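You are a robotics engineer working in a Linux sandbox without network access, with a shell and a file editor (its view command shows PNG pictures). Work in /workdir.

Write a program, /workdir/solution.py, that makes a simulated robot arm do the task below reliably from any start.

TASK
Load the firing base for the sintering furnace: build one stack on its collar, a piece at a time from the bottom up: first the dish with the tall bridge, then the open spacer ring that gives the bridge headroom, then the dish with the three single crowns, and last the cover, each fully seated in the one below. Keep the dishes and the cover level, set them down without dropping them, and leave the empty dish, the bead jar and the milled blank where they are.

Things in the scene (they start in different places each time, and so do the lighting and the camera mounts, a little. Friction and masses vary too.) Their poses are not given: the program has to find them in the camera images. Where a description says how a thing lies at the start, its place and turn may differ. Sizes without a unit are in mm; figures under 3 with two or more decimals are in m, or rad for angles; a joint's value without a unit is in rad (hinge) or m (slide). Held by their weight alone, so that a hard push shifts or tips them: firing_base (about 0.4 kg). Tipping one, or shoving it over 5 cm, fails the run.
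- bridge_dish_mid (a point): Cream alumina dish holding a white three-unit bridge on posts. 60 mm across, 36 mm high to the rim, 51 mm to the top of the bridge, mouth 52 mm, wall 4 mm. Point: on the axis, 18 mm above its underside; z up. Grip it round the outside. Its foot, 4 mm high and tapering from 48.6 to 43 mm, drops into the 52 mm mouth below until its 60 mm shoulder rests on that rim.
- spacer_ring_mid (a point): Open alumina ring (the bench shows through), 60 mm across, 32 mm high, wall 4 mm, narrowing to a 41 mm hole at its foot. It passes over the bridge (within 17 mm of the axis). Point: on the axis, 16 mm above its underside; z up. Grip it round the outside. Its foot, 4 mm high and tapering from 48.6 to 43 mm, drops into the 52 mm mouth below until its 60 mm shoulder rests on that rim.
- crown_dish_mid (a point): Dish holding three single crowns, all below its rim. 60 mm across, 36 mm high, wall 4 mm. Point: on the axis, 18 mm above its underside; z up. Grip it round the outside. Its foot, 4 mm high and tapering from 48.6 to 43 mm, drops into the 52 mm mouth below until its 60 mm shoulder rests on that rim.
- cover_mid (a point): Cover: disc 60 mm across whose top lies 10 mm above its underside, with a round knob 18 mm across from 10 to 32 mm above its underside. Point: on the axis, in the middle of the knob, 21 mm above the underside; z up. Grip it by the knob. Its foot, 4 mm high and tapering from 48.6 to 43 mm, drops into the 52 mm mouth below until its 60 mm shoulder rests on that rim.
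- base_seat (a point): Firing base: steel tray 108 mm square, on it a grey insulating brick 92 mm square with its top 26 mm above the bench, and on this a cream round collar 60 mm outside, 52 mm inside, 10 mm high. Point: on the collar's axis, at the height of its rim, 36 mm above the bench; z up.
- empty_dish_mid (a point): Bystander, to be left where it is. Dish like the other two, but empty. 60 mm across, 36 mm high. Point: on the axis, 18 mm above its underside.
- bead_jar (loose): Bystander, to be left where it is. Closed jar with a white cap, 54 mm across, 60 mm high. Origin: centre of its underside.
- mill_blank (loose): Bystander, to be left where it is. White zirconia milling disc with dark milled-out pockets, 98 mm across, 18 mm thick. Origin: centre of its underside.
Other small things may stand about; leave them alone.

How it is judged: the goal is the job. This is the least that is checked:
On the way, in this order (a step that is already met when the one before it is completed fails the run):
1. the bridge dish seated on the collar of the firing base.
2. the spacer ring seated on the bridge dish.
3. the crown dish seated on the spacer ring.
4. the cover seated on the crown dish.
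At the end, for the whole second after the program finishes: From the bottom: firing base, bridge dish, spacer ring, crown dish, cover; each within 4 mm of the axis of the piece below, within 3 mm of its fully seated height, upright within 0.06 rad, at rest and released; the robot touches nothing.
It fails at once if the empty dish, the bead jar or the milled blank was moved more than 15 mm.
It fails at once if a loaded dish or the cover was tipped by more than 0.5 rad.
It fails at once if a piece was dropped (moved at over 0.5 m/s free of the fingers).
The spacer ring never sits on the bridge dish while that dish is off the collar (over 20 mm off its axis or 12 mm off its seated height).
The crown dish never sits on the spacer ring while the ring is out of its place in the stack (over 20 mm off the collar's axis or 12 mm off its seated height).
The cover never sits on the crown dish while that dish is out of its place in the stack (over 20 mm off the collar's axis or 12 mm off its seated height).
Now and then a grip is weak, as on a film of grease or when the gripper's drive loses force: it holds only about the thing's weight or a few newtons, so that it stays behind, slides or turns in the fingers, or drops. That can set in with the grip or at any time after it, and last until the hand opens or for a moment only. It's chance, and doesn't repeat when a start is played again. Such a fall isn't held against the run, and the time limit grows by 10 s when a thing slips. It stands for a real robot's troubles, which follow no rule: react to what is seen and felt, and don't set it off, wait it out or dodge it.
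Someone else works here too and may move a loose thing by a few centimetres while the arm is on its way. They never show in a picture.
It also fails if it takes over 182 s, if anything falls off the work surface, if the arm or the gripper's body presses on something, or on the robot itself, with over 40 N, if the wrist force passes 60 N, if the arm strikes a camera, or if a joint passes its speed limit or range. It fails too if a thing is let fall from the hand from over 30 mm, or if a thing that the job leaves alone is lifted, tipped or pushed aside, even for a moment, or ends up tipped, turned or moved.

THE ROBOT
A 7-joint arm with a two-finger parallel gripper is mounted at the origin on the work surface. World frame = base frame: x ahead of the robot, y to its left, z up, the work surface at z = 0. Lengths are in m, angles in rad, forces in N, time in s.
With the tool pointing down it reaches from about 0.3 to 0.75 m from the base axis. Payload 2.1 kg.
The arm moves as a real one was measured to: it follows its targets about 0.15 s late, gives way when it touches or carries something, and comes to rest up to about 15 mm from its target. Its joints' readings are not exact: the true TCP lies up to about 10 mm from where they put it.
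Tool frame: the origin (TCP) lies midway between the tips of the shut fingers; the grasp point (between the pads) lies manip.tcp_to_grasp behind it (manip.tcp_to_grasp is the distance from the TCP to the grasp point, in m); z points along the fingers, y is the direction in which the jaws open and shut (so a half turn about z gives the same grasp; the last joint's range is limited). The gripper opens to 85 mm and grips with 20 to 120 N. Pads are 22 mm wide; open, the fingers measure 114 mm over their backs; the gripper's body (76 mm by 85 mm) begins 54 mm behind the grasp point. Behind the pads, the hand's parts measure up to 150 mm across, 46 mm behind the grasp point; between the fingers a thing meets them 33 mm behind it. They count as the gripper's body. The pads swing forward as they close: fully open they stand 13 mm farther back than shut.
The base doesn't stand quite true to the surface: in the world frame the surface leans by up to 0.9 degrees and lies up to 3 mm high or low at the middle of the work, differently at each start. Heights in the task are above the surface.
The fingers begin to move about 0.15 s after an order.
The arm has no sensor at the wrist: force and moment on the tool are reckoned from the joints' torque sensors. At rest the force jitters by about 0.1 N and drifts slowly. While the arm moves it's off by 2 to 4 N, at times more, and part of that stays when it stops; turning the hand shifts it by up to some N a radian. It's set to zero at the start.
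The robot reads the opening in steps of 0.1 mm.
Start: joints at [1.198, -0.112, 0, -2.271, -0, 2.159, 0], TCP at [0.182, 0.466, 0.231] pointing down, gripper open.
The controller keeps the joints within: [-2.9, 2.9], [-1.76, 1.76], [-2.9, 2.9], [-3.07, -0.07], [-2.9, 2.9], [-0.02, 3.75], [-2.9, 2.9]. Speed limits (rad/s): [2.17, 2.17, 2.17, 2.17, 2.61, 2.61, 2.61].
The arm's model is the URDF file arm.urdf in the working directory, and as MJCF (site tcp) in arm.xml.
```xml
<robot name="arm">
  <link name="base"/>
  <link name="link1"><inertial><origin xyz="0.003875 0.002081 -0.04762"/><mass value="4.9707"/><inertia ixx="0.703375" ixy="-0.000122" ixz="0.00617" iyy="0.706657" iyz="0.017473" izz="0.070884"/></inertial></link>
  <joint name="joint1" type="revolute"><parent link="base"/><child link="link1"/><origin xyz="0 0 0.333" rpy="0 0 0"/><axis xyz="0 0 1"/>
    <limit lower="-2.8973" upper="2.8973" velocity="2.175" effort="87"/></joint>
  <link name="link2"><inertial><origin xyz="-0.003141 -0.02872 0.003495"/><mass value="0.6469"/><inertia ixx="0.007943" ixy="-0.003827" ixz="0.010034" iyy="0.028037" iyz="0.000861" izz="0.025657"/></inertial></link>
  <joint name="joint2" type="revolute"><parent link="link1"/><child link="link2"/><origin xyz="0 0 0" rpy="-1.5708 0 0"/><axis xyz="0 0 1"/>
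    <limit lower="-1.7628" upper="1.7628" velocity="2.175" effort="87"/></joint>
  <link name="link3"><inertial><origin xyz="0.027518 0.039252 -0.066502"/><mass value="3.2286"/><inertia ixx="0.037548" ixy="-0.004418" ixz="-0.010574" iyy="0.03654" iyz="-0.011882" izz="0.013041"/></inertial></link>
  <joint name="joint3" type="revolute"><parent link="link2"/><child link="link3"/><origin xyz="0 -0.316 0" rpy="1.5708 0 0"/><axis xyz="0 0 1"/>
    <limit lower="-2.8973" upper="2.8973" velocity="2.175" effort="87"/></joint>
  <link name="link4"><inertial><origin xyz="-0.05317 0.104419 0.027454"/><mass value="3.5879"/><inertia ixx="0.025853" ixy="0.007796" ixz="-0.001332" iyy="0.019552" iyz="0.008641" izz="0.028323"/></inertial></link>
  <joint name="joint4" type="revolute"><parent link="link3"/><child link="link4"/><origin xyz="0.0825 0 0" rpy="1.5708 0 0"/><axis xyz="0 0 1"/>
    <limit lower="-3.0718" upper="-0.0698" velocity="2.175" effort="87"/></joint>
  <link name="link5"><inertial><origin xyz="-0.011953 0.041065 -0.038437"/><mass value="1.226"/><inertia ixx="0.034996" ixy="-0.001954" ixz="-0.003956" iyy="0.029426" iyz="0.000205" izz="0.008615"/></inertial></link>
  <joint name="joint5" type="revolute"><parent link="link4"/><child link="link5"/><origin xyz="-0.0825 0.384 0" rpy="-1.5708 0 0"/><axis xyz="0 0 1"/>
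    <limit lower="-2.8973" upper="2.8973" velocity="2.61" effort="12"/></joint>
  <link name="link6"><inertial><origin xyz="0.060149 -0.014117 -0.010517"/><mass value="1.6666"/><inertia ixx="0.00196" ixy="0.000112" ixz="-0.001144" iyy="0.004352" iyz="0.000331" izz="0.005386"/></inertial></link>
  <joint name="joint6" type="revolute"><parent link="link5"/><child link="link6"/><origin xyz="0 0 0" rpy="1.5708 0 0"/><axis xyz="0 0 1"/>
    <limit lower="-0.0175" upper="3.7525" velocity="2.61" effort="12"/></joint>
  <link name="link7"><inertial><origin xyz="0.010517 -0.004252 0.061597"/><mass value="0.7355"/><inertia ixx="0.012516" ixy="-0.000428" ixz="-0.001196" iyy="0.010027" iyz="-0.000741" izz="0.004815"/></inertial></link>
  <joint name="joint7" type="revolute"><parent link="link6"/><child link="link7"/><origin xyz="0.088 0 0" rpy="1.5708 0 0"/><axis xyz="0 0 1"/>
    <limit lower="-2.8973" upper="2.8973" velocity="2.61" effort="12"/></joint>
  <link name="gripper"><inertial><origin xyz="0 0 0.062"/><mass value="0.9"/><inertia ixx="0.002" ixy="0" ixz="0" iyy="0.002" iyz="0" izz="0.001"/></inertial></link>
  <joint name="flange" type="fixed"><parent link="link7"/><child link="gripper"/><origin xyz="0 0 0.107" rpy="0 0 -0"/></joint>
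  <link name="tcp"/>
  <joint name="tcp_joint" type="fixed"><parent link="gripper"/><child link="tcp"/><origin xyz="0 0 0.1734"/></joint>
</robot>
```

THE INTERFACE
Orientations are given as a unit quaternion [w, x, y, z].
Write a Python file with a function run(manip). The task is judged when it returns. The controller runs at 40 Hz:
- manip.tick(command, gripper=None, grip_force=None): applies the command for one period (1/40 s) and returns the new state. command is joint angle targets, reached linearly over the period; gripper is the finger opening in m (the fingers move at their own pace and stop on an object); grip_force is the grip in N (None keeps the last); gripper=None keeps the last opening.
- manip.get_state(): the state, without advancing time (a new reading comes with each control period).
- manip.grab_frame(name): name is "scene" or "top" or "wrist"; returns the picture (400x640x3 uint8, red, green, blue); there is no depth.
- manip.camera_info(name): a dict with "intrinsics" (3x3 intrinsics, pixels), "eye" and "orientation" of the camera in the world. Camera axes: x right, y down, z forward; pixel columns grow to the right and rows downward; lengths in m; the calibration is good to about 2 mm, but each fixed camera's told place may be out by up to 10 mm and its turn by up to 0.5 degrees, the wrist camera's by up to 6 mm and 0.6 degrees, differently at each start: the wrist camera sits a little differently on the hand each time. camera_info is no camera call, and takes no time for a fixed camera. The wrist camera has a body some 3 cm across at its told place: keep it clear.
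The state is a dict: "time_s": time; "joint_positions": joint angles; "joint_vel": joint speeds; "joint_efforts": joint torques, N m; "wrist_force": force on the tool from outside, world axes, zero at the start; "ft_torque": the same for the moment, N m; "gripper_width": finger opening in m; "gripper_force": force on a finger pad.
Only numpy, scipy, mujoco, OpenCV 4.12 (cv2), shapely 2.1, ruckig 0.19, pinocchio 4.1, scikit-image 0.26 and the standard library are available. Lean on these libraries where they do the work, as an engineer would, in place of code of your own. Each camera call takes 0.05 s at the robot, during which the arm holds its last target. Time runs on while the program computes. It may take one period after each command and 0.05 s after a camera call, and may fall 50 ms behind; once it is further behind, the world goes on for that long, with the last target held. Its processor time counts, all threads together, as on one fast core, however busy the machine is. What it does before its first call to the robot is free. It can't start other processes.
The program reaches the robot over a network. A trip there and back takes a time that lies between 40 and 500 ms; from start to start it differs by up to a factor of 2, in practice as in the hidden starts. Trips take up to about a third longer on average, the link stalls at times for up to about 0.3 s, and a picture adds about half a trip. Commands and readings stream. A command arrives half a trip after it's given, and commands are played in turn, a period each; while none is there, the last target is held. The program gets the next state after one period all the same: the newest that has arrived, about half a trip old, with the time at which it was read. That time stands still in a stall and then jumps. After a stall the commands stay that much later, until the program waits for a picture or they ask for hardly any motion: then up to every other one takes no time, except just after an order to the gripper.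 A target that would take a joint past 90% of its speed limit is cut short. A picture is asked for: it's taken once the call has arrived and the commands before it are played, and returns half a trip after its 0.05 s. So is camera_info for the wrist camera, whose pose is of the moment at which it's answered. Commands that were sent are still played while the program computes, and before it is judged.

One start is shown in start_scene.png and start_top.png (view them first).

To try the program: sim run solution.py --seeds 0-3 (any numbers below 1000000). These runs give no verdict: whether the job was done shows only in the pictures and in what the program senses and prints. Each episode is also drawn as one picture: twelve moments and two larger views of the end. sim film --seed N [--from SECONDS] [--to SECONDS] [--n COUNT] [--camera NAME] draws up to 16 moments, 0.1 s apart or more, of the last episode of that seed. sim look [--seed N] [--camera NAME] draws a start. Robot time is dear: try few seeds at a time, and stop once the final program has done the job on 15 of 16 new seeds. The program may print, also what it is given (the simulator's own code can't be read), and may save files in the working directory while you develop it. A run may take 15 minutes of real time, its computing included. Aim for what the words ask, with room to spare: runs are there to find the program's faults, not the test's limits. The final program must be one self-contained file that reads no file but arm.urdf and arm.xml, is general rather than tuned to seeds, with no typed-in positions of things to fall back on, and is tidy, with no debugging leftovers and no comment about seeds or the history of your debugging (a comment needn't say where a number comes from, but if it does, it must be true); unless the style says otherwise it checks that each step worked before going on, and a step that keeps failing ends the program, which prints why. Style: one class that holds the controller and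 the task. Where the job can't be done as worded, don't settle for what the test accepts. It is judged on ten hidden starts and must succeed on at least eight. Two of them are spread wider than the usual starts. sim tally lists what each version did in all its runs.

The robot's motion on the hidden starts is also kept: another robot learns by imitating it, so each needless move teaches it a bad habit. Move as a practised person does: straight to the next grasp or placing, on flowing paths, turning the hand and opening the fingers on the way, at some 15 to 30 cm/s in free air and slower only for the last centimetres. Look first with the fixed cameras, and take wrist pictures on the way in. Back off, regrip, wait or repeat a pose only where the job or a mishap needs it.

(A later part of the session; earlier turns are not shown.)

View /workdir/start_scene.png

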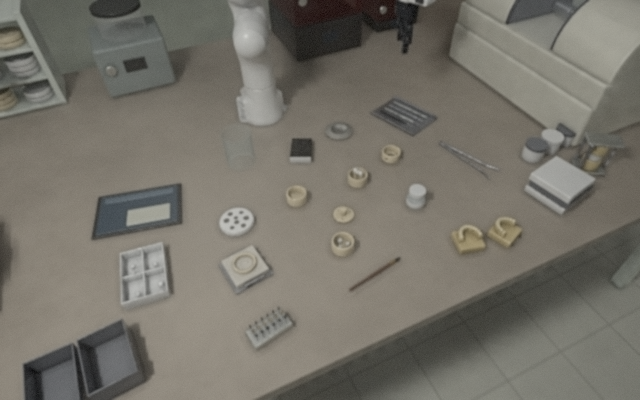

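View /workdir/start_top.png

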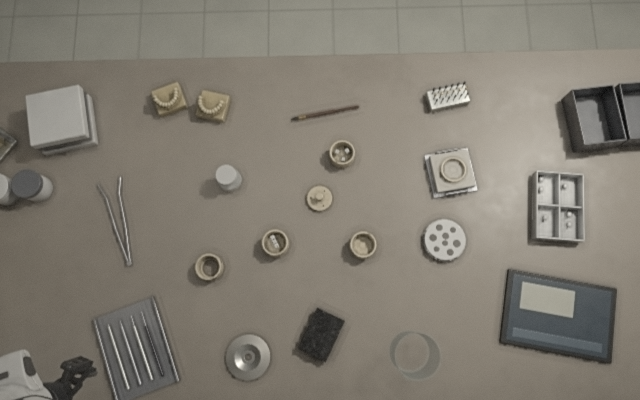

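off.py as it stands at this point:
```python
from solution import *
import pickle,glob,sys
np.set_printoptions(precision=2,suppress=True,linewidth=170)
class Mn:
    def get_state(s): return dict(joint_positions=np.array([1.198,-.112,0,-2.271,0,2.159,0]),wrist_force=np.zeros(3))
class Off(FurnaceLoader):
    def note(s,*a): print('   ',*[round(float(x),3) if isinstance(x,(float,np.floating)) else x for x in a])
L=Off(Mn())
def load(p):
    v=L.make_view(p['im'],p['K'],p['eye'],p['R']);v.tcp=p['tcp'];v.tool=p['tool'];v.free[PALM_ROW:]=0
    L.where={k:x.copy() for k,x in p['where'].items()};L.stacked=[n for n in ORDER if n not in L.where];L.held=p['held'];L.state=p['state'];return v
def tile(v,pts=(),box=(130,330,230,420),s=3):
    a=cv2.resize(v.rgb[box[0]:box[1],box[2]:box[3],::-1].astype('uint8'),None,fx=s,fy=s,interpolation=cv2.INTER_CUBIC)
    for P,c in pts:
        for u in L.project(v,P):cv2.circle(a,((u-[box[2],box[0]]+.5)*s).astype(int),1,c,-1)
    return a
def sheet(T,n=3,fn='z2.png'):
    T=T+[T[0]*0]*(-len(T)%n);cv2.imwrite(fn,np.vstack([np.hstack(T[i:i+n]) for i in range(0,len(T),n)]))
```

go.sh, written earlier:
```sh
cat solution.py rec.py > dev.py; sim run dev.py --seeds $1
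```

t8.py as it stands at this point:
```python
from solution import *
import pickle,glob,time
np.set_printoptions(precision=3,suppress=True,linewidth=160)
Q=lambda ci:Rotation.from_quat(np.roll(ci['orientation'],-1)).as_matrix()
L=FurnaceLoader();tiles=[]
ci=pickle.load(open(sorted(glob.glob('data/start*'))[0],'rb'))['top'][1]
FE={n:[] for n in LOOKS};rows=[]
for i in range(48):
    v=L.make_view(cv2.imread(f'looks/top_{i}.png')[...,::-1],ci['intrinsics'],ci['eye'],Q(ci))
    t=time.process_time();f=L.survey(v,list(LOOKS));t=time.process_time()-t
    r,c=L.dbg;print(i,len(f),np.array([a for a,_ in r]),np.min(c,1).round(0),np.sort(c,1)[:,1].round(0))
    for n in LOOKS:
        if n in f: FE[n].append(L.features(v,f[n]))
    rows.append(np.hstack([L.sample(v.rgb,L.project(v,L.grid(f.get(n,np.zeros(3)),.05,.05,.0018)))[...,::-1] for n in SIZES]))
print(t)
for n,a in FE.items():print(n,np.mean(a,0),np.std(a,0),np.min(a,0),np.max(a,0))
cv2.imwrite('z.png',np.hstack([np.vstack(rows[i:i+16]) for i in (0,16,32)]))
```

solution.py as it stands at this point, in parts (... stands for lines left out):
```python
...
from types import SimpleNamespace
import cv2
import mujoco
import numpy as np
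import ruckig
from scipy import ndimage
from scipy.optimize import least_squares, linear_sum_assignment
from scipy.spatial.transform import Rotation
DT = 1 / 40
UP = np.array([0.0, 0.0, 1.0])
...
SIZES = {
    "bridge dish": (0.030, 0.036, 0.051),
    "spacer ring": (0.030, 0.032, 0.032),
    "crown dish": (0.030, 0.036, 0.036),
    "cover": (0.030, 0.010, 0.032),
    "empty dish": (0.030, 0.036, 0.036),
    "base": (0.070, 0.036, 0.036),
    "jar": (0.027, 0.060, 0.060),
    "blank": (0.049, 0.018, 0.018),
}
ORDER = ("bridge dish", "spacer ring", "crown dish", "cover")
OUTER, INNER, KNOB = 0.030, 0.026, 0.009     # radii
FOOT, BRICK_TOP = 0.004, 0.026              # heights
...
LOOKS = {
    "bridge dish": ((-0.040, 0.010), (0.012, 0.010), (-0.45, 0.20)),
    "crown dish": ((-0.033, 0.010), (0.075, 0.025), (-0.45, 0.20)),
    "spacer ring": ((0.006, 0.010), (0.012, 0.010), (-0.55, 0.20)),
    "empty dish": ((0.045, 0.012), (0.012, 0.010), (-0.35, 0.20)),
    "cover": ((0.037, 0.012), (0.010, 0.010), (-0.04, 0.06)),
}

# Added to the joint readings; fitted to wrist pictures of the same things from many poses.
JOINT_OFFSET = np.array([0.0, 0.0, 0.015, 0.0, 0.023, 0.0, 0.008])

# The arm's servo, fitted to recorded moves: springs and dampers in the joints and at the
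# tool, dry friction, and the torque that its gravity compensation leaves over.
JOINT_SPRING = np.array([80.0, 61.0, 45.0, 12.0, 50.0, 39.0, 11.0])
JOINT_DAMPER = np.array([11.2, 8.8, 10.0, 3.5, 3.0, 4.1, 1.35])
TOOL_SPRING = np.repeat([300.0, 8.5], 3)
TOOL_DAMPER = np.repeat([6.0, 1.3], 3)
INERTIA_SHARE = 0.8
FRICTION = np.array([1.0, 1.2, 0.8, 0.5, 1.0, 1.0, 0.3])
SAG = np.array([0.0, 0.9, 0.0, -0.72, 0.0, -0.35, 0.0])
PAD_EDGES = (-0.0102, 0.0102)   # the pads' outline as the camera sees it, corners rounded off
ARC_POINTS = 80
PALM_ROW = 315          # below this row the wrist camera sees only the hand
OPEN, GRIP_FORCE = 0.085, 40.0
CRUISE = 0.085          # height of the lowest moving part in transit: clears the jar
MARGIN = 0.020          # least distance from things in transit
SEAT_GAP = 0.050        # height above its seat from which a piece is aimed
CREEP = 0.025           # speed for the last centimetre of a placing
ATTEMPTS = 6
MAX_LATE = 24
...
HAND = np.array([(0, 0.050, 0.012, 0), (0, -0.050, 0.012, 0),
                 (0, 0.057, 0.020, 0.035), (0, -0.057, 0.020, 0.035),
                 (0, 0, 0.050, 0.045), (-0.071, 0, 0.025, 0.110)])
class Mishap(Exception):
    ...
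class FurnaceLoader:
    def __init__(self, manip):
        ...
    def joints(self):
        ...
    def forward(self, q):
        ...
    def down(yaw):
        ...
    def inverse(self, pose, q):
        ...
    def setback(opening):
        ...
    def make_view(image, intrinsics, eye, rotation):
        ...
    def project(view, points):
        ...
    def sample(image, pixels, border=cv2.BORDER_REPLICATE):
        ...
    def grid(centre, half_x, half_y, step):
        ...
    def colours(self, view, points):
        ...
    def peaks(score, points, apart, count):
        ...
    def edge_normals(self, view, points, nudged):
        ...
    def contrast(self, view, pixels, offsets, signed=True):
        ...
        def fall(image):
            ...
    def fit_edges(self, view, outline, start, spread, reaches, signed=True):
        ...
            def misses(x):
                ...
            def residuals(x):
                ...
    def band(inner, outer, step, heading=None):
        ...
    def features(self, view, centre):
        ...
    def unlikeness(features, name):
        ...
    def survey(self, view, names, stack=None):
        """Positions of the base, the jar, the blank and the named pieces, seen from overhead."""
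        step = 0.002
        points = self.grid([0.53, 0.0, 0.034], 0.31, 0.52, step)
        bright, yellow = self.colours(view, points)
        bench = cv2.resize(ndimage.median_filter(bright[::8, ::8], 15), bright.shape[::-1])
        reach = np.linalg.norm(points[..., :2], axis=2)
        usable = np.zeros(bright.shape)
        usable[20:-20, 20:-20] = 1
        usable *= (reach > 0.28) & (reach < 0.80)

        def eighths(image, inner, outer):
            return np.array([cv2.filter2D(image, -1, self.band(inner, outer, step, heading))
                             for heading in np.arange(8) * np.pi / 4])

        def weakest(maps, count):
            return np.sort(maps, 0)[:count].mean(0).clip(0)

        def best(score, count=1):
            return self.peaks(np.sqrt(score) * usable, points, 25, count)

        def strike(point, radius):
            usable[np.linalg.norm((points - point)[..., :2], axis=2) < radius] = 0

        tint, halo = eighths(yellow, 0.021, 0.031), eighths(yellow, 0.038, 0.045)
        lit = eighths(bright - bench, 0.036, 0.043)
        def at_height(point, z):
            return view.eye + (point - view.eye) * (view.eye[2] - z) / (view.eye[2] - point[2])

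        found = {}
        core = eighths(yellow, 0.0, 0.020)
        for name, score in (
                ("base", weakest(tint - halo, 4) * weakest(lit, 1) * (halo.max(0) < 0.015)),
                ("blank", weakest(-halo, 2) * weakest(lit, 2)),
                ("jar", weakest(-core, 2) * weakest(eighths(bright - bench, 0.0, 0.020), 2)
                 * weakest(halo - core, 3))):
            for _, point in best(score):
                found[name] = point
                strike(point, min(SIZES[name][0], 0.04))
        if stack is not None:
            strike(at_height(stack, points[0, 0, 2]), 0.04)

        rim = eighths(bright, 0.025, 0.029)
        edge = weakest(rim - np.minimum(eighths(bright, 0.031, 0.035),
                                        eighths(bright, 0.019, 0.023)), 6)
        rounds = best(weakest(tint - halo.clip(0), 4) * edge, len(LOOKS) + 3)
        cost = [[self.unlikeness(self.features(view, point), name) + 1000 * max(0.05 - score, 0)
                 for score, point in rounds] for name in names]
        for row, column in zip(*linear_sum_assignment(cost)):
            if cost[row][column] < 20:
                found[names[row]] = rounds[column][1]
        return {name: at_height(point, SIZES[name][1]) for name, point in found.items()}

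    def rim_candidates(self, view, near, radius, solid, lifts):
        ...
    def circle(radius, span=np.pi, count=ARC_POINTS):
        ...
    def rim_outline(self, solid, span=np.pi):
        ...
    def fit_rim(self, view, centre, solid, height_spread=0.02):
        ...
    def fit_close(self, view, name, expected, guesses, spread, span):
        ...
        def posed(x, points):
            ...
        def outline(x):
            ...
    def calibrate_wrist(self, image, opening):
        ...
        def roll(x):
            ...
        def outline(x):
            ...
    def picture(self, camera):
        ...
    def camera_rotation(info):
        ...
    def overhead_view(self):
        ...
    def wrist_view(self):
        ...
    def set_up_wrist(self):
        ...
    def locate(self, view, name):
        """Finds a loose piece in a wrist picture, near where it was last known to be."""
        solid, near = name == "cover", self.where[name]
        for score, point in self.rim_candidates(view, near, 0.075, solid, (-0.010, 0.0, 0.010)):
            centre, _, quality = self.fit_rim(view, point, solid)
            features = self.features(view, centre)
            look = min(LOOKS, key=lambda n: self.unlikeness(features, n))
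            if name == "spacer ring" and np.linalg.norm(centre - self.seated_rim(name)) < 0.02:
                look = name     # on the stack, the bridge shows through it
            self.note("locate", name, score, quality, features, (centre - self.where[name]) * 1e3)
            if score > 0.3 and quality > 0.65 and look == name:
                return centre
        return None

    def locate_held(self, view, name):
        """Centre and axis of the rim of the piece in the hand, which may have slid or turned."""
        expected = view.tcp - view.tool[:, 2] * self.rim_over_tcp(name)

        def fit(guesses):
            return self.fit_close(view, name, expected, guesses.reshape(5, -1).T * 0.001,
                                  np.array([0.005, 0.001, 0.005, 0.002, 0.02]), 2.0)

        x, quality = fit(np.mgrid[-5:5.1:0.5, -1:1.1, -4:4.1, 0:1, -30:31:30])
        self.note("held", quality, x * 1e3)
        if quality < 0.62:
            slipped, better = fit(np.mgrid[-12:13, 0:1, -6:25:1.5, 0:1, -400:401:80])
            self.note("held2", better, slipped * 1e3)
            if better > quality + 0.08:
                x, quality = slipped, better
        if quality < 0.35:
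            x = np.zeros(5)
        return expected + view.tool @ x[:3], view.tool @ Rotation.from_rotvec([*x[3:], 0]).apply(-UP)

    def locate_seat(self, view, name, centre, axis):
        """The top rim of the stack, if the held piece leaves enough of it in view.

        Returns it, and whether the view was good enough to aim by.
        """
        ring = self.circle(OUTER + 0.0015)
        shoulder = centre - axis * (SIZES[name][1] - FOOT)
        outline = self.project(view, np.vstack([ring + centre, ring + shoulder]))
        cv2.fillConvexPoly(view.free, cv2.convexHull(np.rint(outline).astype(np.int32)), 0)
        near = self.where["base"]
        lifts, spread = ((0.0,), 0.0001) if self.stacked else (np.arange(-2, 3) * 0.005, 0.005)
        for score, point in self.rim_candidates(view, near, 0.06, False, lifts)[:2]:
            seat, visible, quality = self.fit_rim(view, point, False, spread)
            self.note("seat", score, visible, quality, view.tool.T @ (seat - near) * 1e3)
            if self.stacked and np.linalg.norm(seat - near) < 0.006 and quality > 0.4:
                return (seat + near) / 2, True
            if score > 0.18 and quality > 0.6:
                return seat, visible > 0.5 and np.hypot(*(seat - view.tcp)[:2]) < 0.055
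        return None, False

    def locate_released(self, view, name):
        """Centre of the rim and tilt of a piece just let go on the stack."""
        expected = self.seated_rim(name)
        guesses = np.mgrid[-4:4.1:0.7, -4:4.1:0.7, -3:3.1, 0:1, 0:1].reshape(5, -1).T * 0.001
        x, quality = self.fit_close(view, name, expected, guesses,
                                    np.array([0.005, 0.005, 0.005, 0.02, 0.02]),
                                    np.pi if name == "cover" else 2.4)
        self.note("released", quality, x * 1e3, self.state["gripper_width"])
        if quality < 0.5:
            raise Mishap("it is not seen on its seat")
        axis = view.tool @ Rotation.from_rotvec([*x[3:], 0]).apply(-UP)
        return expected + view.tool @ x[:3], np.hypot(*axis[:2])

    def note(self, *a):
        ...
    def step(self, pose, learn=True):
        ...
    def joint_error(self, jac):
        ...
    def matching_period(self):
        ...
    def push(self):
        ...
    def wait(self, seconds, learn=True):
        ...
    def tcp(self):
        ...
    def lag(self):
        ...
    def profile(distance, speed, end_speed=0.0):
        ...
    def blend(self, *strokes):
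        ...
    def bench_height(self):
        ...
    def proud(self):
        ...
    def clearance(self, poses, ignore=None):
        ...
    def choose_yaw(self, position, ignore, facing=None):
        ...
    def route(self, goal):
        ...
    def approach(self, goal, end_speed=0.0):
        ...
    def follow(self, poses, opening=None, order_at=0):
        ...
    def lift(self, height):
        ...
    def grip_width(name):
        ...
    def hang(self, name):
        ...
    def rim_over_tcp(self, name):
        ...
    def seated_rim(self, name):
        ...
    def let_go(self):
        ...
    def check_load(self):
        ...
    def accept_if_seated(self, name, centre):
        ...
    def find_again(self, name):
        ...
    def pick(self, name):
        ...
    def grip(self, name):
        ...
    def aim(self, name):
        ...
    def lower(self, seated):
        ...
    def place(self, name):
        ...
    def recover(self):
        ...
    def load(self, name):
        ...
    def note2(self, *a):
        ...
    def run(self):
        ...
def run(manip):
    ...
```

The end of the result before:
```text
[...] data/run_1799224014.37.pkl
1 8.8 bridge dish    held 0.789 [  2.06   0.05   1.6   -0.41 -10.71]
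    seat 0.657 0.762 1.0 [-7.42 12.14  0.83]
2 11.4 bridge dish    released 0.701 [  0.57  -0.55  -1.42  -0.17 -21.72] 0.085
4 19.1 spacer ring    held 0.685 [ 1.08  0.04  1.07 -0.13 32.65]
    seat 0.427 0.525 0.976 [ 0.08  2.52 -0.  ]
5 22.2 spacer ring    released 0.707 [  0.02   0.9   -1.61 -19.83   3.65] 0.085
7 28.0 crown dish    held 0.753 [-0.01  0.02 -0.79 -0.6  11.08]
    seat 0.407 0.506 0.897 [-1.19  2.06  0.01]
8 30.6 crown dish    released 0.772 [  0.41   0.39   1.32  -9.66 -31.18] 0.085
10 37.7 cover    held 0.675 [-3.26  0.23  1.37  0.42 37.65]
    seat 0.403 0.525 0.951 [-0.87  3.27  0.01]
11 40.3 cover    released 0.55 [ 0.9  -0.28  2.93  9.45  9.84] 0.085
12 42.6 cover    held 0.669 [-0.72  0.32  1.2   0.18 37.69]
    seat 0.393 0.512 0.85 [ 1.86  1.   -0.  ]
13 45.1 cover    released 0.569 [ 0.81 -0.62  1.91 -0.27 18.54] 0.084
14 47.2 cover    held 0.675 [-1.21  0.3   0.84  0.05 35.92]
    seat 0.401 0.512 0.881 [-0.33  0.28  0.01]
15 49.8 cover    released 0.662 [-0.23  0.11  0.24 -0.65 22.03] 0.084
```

```bash
cd /workdir; python - <<'E'
s=open('solution.py').read()
def cut(a,b,new):
    global s
    i=s.index(a);j=s.index(b,i) if b else len(s);s=s[:i]+new+s[j:]
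def rep(a,b):
    global s
    assert a in s,a
    s=s.replace(a,b)
cut("JOINT_SPRING =","\nPAD_EDGES",'''JOINT_SPRING = np.array([105.0, 59.0, 50.0, 11.0, 47.0, 39.0, 12.5])
JOINT_DAMPER = np.array([15.0, 9.0, 7.0, 3.3, 3.0, 4.3, 1.5])
TOOL_SPRING = np.repeat([300.0, 10.5], 3)
TOOL_DAMPER = np.repeat([4.0, 1.6], 3)
INERTIA_SHARE = 0.78
FRICTION = np.array([1.1, 1.2, 1.0, 0.55, 1.1, 1.1, 0.34])
SAG = np.array([0.0, 0.94, 0.0, -0.71, 0.0, -0.35, 0.0])
''')
rep("if quality < 0.62:","if quality < 0.58:");rep("better > quality + 0.08","better > quality + 0.12")
rep("score > 0.18 and quality > 0.6","score > 0.18 and quality > 0.5")
rep("quality > 0.65 and look","quality > (0.65 if solid else 0.5) and look")
rep("if quality < 0.5:\n            raise","if quality < 0.45:\n            raise")
open('solution.py','w').write(s)
E
cat > t20.py <<'E'
from off import *
L.note=lambda *a:None;rng=np.random.default_rng(0);R={}
for f in sys.argv[1:]:
    for p in pickle.load(open(f,'rb'))['pics']:
        if not p['held']:continue
        v=load(p);n=L.held;c0,a0=L.locate_held(v,n);t0=v.tcp;e=[]
        for dz in (5,8,12,18):
            v.tcp=t0+v.tool@np.array([rng.uniform(-4,4),0,-dz])*1e-3;c,a=L.locate_held(v,n);e.append(np.linalg.norm(c-c0)*1e3)
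        R.setdefault(n,[]).append(e)
for n in R:print(n,np.array(R[n]).T.round(1),sep='\n')
E
python t20.py data/run_1799223595.11.pkl data/run_1799224026.92.pkl data/run_1799223998.93.pkl data/run_1799224014.37.pkl
cat > t8.py <<'E'
from off import *
Q=L.camera_rotation;ci=pickle.load(open(sorted(glob.glob('data/start*'))[0],'rb'))['top'][1];rows=[];pk=L.peaks;rat=[]
def peaks(sc,pts,ap,cnt):
    r=pk(sc,pts,ap,max(cnt,2))
    if cnt==1:rat.append(r[1][0]/r[0][0] if len(r)>1 else 0)
    return r[:cnt]
L.peaks=peaks
for fn in sorted(glob.glob('looks/top_*.png')):
    v=L.make_view(cv2.imread(fn)[...,::-1],ci['intrinsics'],ci['eye'],Q(ci));f=L.survey(v,list(LOOKS))
    if len(f)<8:print(fn,f.keys())
    rows.append(np.hstack([L.sample(v.rgb,L.project(v,L.grid(f.get(n,np.zeros(3)),.05,.05,.0018)))[...,::-1] for n in SIZES]))
print(np.sort(np.reshape(rat,(-1,3)),0)[-6:])
cv2.imwrite('z.png',np.hstack([np.vstack(rows[i:i+16]) for i in range(0,len(rows),16)]).astype('uint8'))
E
python t8.py
```

View /workdir/z.png

```text
bridge dish
[[0.1 0.  0.1 0.1 0.2 0.  0. ]
 [0.2 0.2 0.1 0.  1.6 0.2 0. ]
 [0.  0.  0.  0.1 0.1 0.3 0. ]
 [0.1 0.  0.1 0.  0.1 0.1 0. ]]
spacer ring
[[0.1 0.  0.2 1.1 0.2]
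 [0.3 0.  0.1 0.1 2.1]
 [1.2 1.6 0.1 0.3 0. ]
 [0.2 0.1 0.1 0.3 0.1]]
crown dish
[[0.  0.6 0.  0.  0.  0.1 0.  0.3]
 [0.1 0.6 0.1 0.  0.4 0.3 0.3 0.4]
 [0.1 0.6 0.1 0.  0.1 0.2 0.1 1.7]
 [0.  0.6 0.  0.  0.  0.1 0.1 0.5]]
cover
[[0.2 0.8 2.6 0.1 0.9 0.1 0.  0. ]
 [2.8 2.  0.8 1.5 1.2 0.8 0.1 0.7]
 [0.8 2.1 0.6 0.8 3.9 0.4 1.2 0.1]
 [2.  1.1 0.6 0.8 0.1 0.5 1.2 0.5]]
[[0.71 0.55 0.44]
 [0.74 0.61 0.45]
 [0.77 0.71 0.45]
 [0.8  0.74 0.46]
 [0.83 0.81 0.67]
 [0.95 0.85 0.79]]
```

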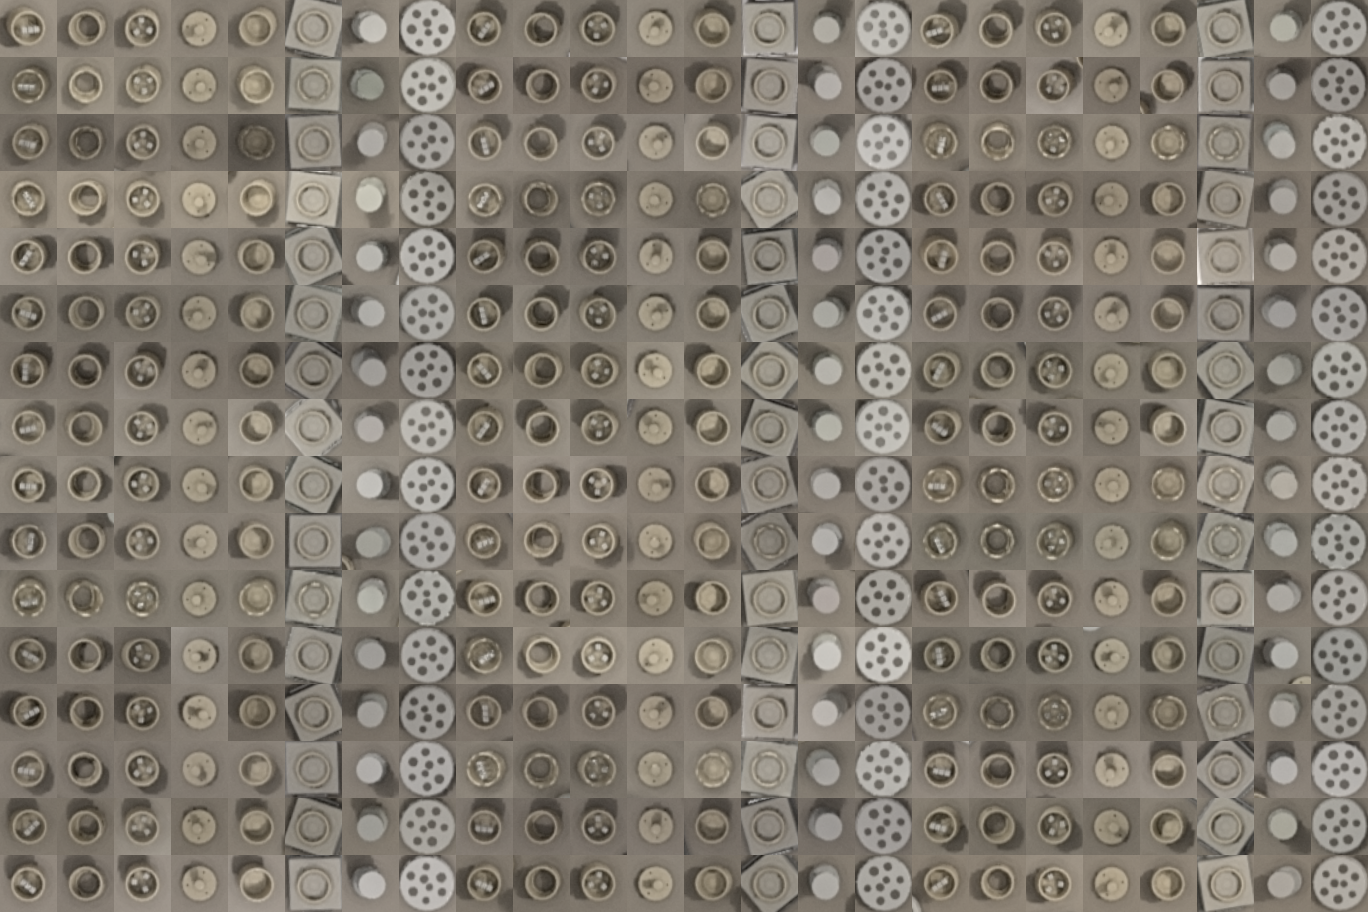

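```bash
cd /workdir; python - <<'E'
s=open('solution.py').read()
a='("base", weakest(tint - halo, 4) * weakest(lit, 1) * (halo.max(0) < 0.015)),'
assert a in s
s=s.replace(a,'("base", weakest(tint - np.maximum(halo, core), 4) * weakest(lit, 1)\n                 * weakest(0.01 - halo, 4)),')
s=s.replace('("blank", weakest(-halo, 2) * weakest(lit, 2)),','("blank", weakest(-halo, 2) * weakest(lit, 2) * weakest(-tint, 4)\n                 * weakest(eighths(yellow, 0.054, 0.060) - halo, 4)),')
open('solution.py','w').write(s)
E
python t8.py; sh go.sh 9-12
```

View /workdir/z.png

```text
[[0.02 0.15 0.44]
 [0.02 0.15 0.45]
 [0.02 0.15 0.45]
 [0.03 0.16 0.46]
 [0.03 0.21 0.67]
 [0.08 0.25 0.79]]
seed 9: ran (36.93 s, 0.85 s of it while the program computed)
  peaks (forces smoothed over 0.04 s; joint_speed as a share of its limit): {'wrist_N': 10.74, 'joint_speed': 0.45}; upsets: ['bridge_dish was moved 22 mm at 3.9 s']
  printed:
    4.7 locate bridge dish 0.783 0.963 [-0.053  0.008 -0.453] [-26.281  -9.392  -0.316]
    6.1 grip 13 0.06 34.96 [ 3.115 -0.917  0.48 ]
    8.7 held 0.775 [-1.856 -0.189  1.494 -0.085 -6.683]
    8.7 seat 0.705 0.838 0.969 [-13.059  -5.515   4.139]
    10.2 entry [-1.144  0.5    5.303]
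    10.5 contact [ 1.259 -0.781  2.581] [ 1.259 -0.781  2.706] [-0.97  -0.115  3.844] 1.5
    11.2 released 0.84 [  1.875   0.546  -2.641  -0.365 -13.383] 0.085
    13.7 locate spacer ring 0.797 0.95 [ 0.014  0.004 -0.511] [-3.213  2.921  0.987]
    14.9 grip 14 0.059 43.702 [ 0.165  0.354 -1.024]
    17.2 held 0.735 [-2.749 -0.32  -0.221 -0.012 23.375]
    17.2 seat 0.429 0.537 0.909 [-2.022 -1.118  0.006]
    18.9 entry [-0.564 -0.894  4.874]
    19.3 contact [-0.369 -0.719  0.444] [-0.369 -0.719  2.444] [-0.252 -1.854  4.703] 1.5
    19.9 released 0.694 [ 0.104  0.589 -0.183  1.821  3.063] 0.085
    21.5 locate crown dish 0.749 0.963 [-0.046  0.095 -0.444] [-9.631  5.826 -0.809]
    22.8 grip 14 0.058 43.24 [ 0.022  0.239 -1.323]
    24.5 held 0.773 [-1.726 -0.116 -2.623  0.047 -0.461]
    24.5 seat 0.441 0.588 0.826 [-2.717  0.268  0.009]
    25.7 entry [-0.222 -0.894  5.286]
    26.1 contact [ 0.729 -0.638  1.1  ] [ 0.729 -0.638  2.476] [-1.501 -0.624  4.351] 1.5
    26.8 released 0.707 [ 1.352  0.89   0.368  5.637 -9.355] 0.085
    29.0 locate cover 0.854 1.0 [ 0.042  0.012 -0.052] [-8.661  4.072 -0.806]
    30.3 grip 16 0.016 38.981 [ 2.713 -0.456  2.587]
    32.2 held 0.644 [ -1.486  -0.208   1.552  -0.041 -26.412]
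    32.2 seat 0.405 0.525 0.93 [-1.014 -1.379  0.001]
    33.6 entry [-0.568  0.382  5.321]
    34.0 contact [-0.325  0.414  1.183] [-0.325  0.414  2.559] [-1.938 -0.56   6.724] 1.25
    34.6 released 0.637 [ 1.07  -0.37  -0.409 -0.402  4.985] 0.073
    The stack is complete
    delay 6
    data/run_1799224313.03.pkl
seed 10: ran (37.37 s, 0.87 s of it while the program computed)
  peaks (forces smoothed over 0.04 s; joint_speed as a share of its limit): {'wrist_N': 14.53, 'joint_speed': 0.54}
  printed:
    5.2 locate bridge dish 0.757 0.938 [-0.053  0.009 -0.375] [ 8.009  2.985 -1.053]
    6.5 grip 14 0.059 33.852 [ 2.063 -1.518  1.432]
    8.8 held 0.855 [-0.314 -0.208  0.514  0.252  5.733]
    8.8 seat 0.62 0.719 1.0 [ 1.056 -8.018  0.494]
    10.4 entry [-0.595  0.299  5.495]
    10.7 contact [-0.526 -0.658  2.587] [-0.526 -0.658  2.712] [-0.597  0.148  3.91 ] 1.3
    11.4 released 0.879 [ 0.229  1.007 -2.787 12.203 -1.308] 0.085
    14.0 locate spacer ring 0.803 0.988 [ 0.013  0.003 -0.606] [ 8.573 -0.036  2.038]
    15.2 grip 14 0.059 43.471 [-0.118  0.876 -1.292]
    17.5 held 0.755 [-2.211 -0.218  0.22   0.05  25.914]
    17.5 seat 0.448 0.55 0.977 [-2.107 -0.556  0.012]
    19.2 entry [-1.455 -0.438  5.439]
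    19.6 contact [-0.303 -0.136 -0.211] [-0.303 -0.136  2.414] [-0.767 -0.96   4.863] 1.5
    20.3 released 0.742 [  0.019   0.353  -0.764   7.57  -11.568] 0.085
    22.3 locate crown dish 0.715 0.975 [-0.05   0.101 -0.416] [8.075 5.071 2.691]
    23.6 grip 14 0.06 43.092 [-0.965  0.196 -1.806]
    25.3 held 0.84 [-1.654 -0.277 -0.745 -0.11  12.224]
    25.3 seat 0.456 0.581 0.913 [-2.159 -0.887  0.003]
    26.6 entry [-0.902  1.436  4.848]
    26.9 contact [-0.258  2.161 -0.915] [-0.258  2.161  2.335] [-1.683  0.357  5.77 ] 1.5
    27.6 released 0.76 [ 0.443 -1.989  1.11   6.689 -0.811] 0.085
    29.4 locate cover 0.843 1.0 [ 0.047  0.005 -0.035] [6.414 3.898 4.122]
    30.7 grip 16 0.016 42.34 [ 2.05   1.499 -0.661]
    32.6 held 0.688 [-4.589 -0.23   0.509 -0.017 36.355]
    32.6 seat 0.413 0.519 0.925 [-2.146 -0.499  0.014]
    33.9 entry [-0.399  0.203  5.009]
    34.2 contact [0.679 0.439 0.748] [0.679 0.439 2.748] [-1.114 -0.089  7.317] 1.5
    35.0 released 0.656 [ 1.405 -0.264 -0.721 -1.308  1.8  ] 0.08
    The stack is complete
    delay 7
    data/run_1799224308.70.pkl
seed 11: ran (46.33 s, 0.9 s of it while the program computed)
  peaks (forces smoothed over 0.04 s; joint_speed as a share of its limit): {'wrist_N': 13.1, 'joint_speed': 0.44}
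  printed:
    4.0 locate bridge dish 0.711 1.0 [-0.056  0.004 -0.296] [13.259  7.031 -3.95 ]
    5.6 grip 16 0.059 36.651 [ 0.946  0.618 -0.927]
    7.7 held 0.821 [-1.172  0.165 -0.858 -0.019 22.088]
    7.7 seat 0.499 0.6 1.0 [13.602 -1.426  7.184]
    9.2 entry [-0.045 -0.44   5.08 ]
    9.3 contact [ 0.733 -0.759  4.812] [ 0.733 -0.759  2.437] [-0.37   0.844  7.162] 1.5
    10.1 released 0.74 [ 0.602  1.043 -4.665 -1.523 13.712] 0.085
    10.9 grip 16 0.059 41.542 [ 3.627 -1.566  2.711]
    bridge dish: it did not sit true
    12.1 held 0.835 [-3.293  0.242  2.854  0.2   22.317]
    12.1 seat 0.543 0.637 0.98 [ 2.992  0.304 -2.657]
    13.6 entry [0.08  2.068 5.201]
    13.9 contact [1.134 1.397 2.095] [1.134 1.397 2.845] [-1.751  0.441  5.182] 1.475
    14.7 released 0.755 [  0.041  -0.74   -2.651  -1.951 -12.449] 0.085
    16.9 locate spacer ring 0.798 1.0 [ 0.002  0.004 -0.49 ] [12.633  2.397 -1.447]
    18.4 grip 16 0.059 43.593 [ 2.427 -1.006  2.549]
    spacer ring: it slipped out of the fingers
    21.2 locate spacer ring 0.791 0.988 [ 0.003  0.004 -0.573] [-0.308 -1.605  0.587]
    22.5 grip 17 0.058 43.007 [ 3.495 -1.352  2.367]
    24.4 held 0.79 [-0.995  0.094  1.267  0.027 45.15 ]
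    24.4 seat 0.371 0.475 1.0 [ 1.922 -0.506  0.002]
    26.3 entry [-0.665  1.619  5.252]
    26.8 contact [ 0.799  0.627 -1.069] [0.799 0.627 2.806] [-0.687  1.125  4.864] 1.375
    27.6 released 0.814 [ 1.038  0.316 -0.236  0.636  9.676] 0.085
    29.9 locate crown dish 0.761 1.0 [-0.05   0.109 -0.416] [14.216  8.156 -2.889]
    31.3 grip 16 0.06 36.647 [1.125 0.256 0.584]
    33.6 held 0.879 [-1.447 -0.028  1.064 -0.282 12.023]
    33.6 seat 0.39 0.512 1.0 [ 0.999 -0.132  0.006]
    34.9 entry [-1.716  0.807  5.381]
    35.3 contact [-0.068  0.264 -1.105] [-0.068  0.264  2.77 ] [-1.456  1.27   7.139] 1.5
    36.1 released 0.814 [-0.087 -0.026  0.999 -1.05   7.059] 0.085
    38.2 locate cover 0.833 0.988 [ 0.046  0.006 -0.03 ] [13.536  6.698 -0.705]
    39.5 grip 18 0.016 41.251 [1.637 0.493 0.614]
    41.5 held 0.65 [-0.607  0.043  2.068  0.477 38.186]
    41.5 seat 0.349 0.475 1.0 [ 0.49  -0.073 -0.001]
    42.8 entry [-1.733 -0.132  5.261]
    43.2 contact [0.352 1.773 0.269] [0.352 1.773 2.269] [-2.282  0.029  4.479] 1.5
    44.0 released 0.7 [ 1.236 -1.478 -0.22  13.706 23.135] 0.081
    The stack is complete
    delay 9
    data/run_1799224355.38.pkl
seed 12: ran (39.15 s, 0.82 s of it while the program computed)
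  peaks (forces smoothed over 0.04 s; joint_speed as a share of its limit): {'wrist_N': 12.49, 'joint_speed': 0.38}
  printed:
    5.1 locate bridge dish 0.755 0.95 [-0.049  0.011 -0.52 ] [ 6.155 -4.051  2.973]
    6.4 grip 16 0.06 41.571 [ 2.385 -0.055  0.519]
    8.6 held 0.665 [-2.205 -0.155  0.409 -0.729 27.039]
    8.6 seat 0.574 0.688 0.964 [1.058 0.155 1.218]
    10.2 entry [-0.689  0.585  4.904]
    10.4 contact [0.574 0.815 3.503] [0.574 0.815 4.253] [0.038 0.665 4.476] 1.5
    11.2 released 0.717 [  0.674  -1.042  -3.221 -14.994   7.27 ] 0.085
    13.4 locate spacer ring 0.724 0.85 [ 0.009  0.005 -0.531] [ 5.894 -4.064  3.427]
    14.7 grip 16 0.059 43.245 [1.624 0.488 0.719]
    16.7 held 0.69 [-2.081 -0.137 -0.386 -0.024 43.033]
    16.7 seat 0.436 0.55 0.884 [-0.713 -0.339  0.006]
    18.8 entry [-1.805  0.037  5.3  ]
    19.2 contact [-0.486  0.307  1.031] [-0.486  0.307  2.406] [-0.238  0.565  4.72 ] 1.15
    20.0 released 0.645 [ 0.315 -0.22  -0.361  1.05  24.898] 0.085
    22.2 locate crown dish 0.749 0.938 [-0.051  0.109 -0.49 ] [ 4.566 -0.984  3.989]
    23.5 grip 16 0.06 44.6 [2.343 0.622 2.307]
    25.4 held 0.725 [-0.776 -0.125  0.534 -0.284 16.544]
    25.4 seat 0.352 0.5 0.762 [ 0.843 -1.229  0.003]
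    27.2 entry [-0.552  0.425  5.017]
    27.6 contact [-0.849  0.214 -0.061] [-0.849  0.214  2.564] [-0.492 -0.196  5.654] 1.05
    28.4 released 0.694 [ -1.031  -0.042  -0.427  -8.095 -16.716] 0.085
    30.6 locate cover 0.851 1.0 [ 0.042  0.009 -0.023] [-1.928  3.147  1.981]
    31.9 grip 19 0.016 39.11 [2.154 0.334 1.528]
    33.9 held 0.669 [-0.597  0.152  0.996  0.324 -9.777]
    33.9 seat 0.347 0.431 0.812 [ 0.891  1.332 -0.006]
    35.1 entry [-1.756  1.332  5.078]
    36.0 contact [-0.299  0.846 -2.951] [-0.299  0.846  2.799] [-1.562  0.281  6.297] 1.175
    36.8 released 0.65 [-0.478  2.31   0.19   6.637 16.655] 0.084
    The stack is complete
    delay 9
    data/run_1799224308.75.pkl
seed 9 drawn, picture: /workdir/pics/film_15_9.png
seed 10 drawn, picture: /workdir/pics/film_15_10.png
seed 11 drawn, picture: /workdir/pics/film_15_11.png
seed 12 drawn, picture: /workdir/pics/film_15_12.png
4 run
```

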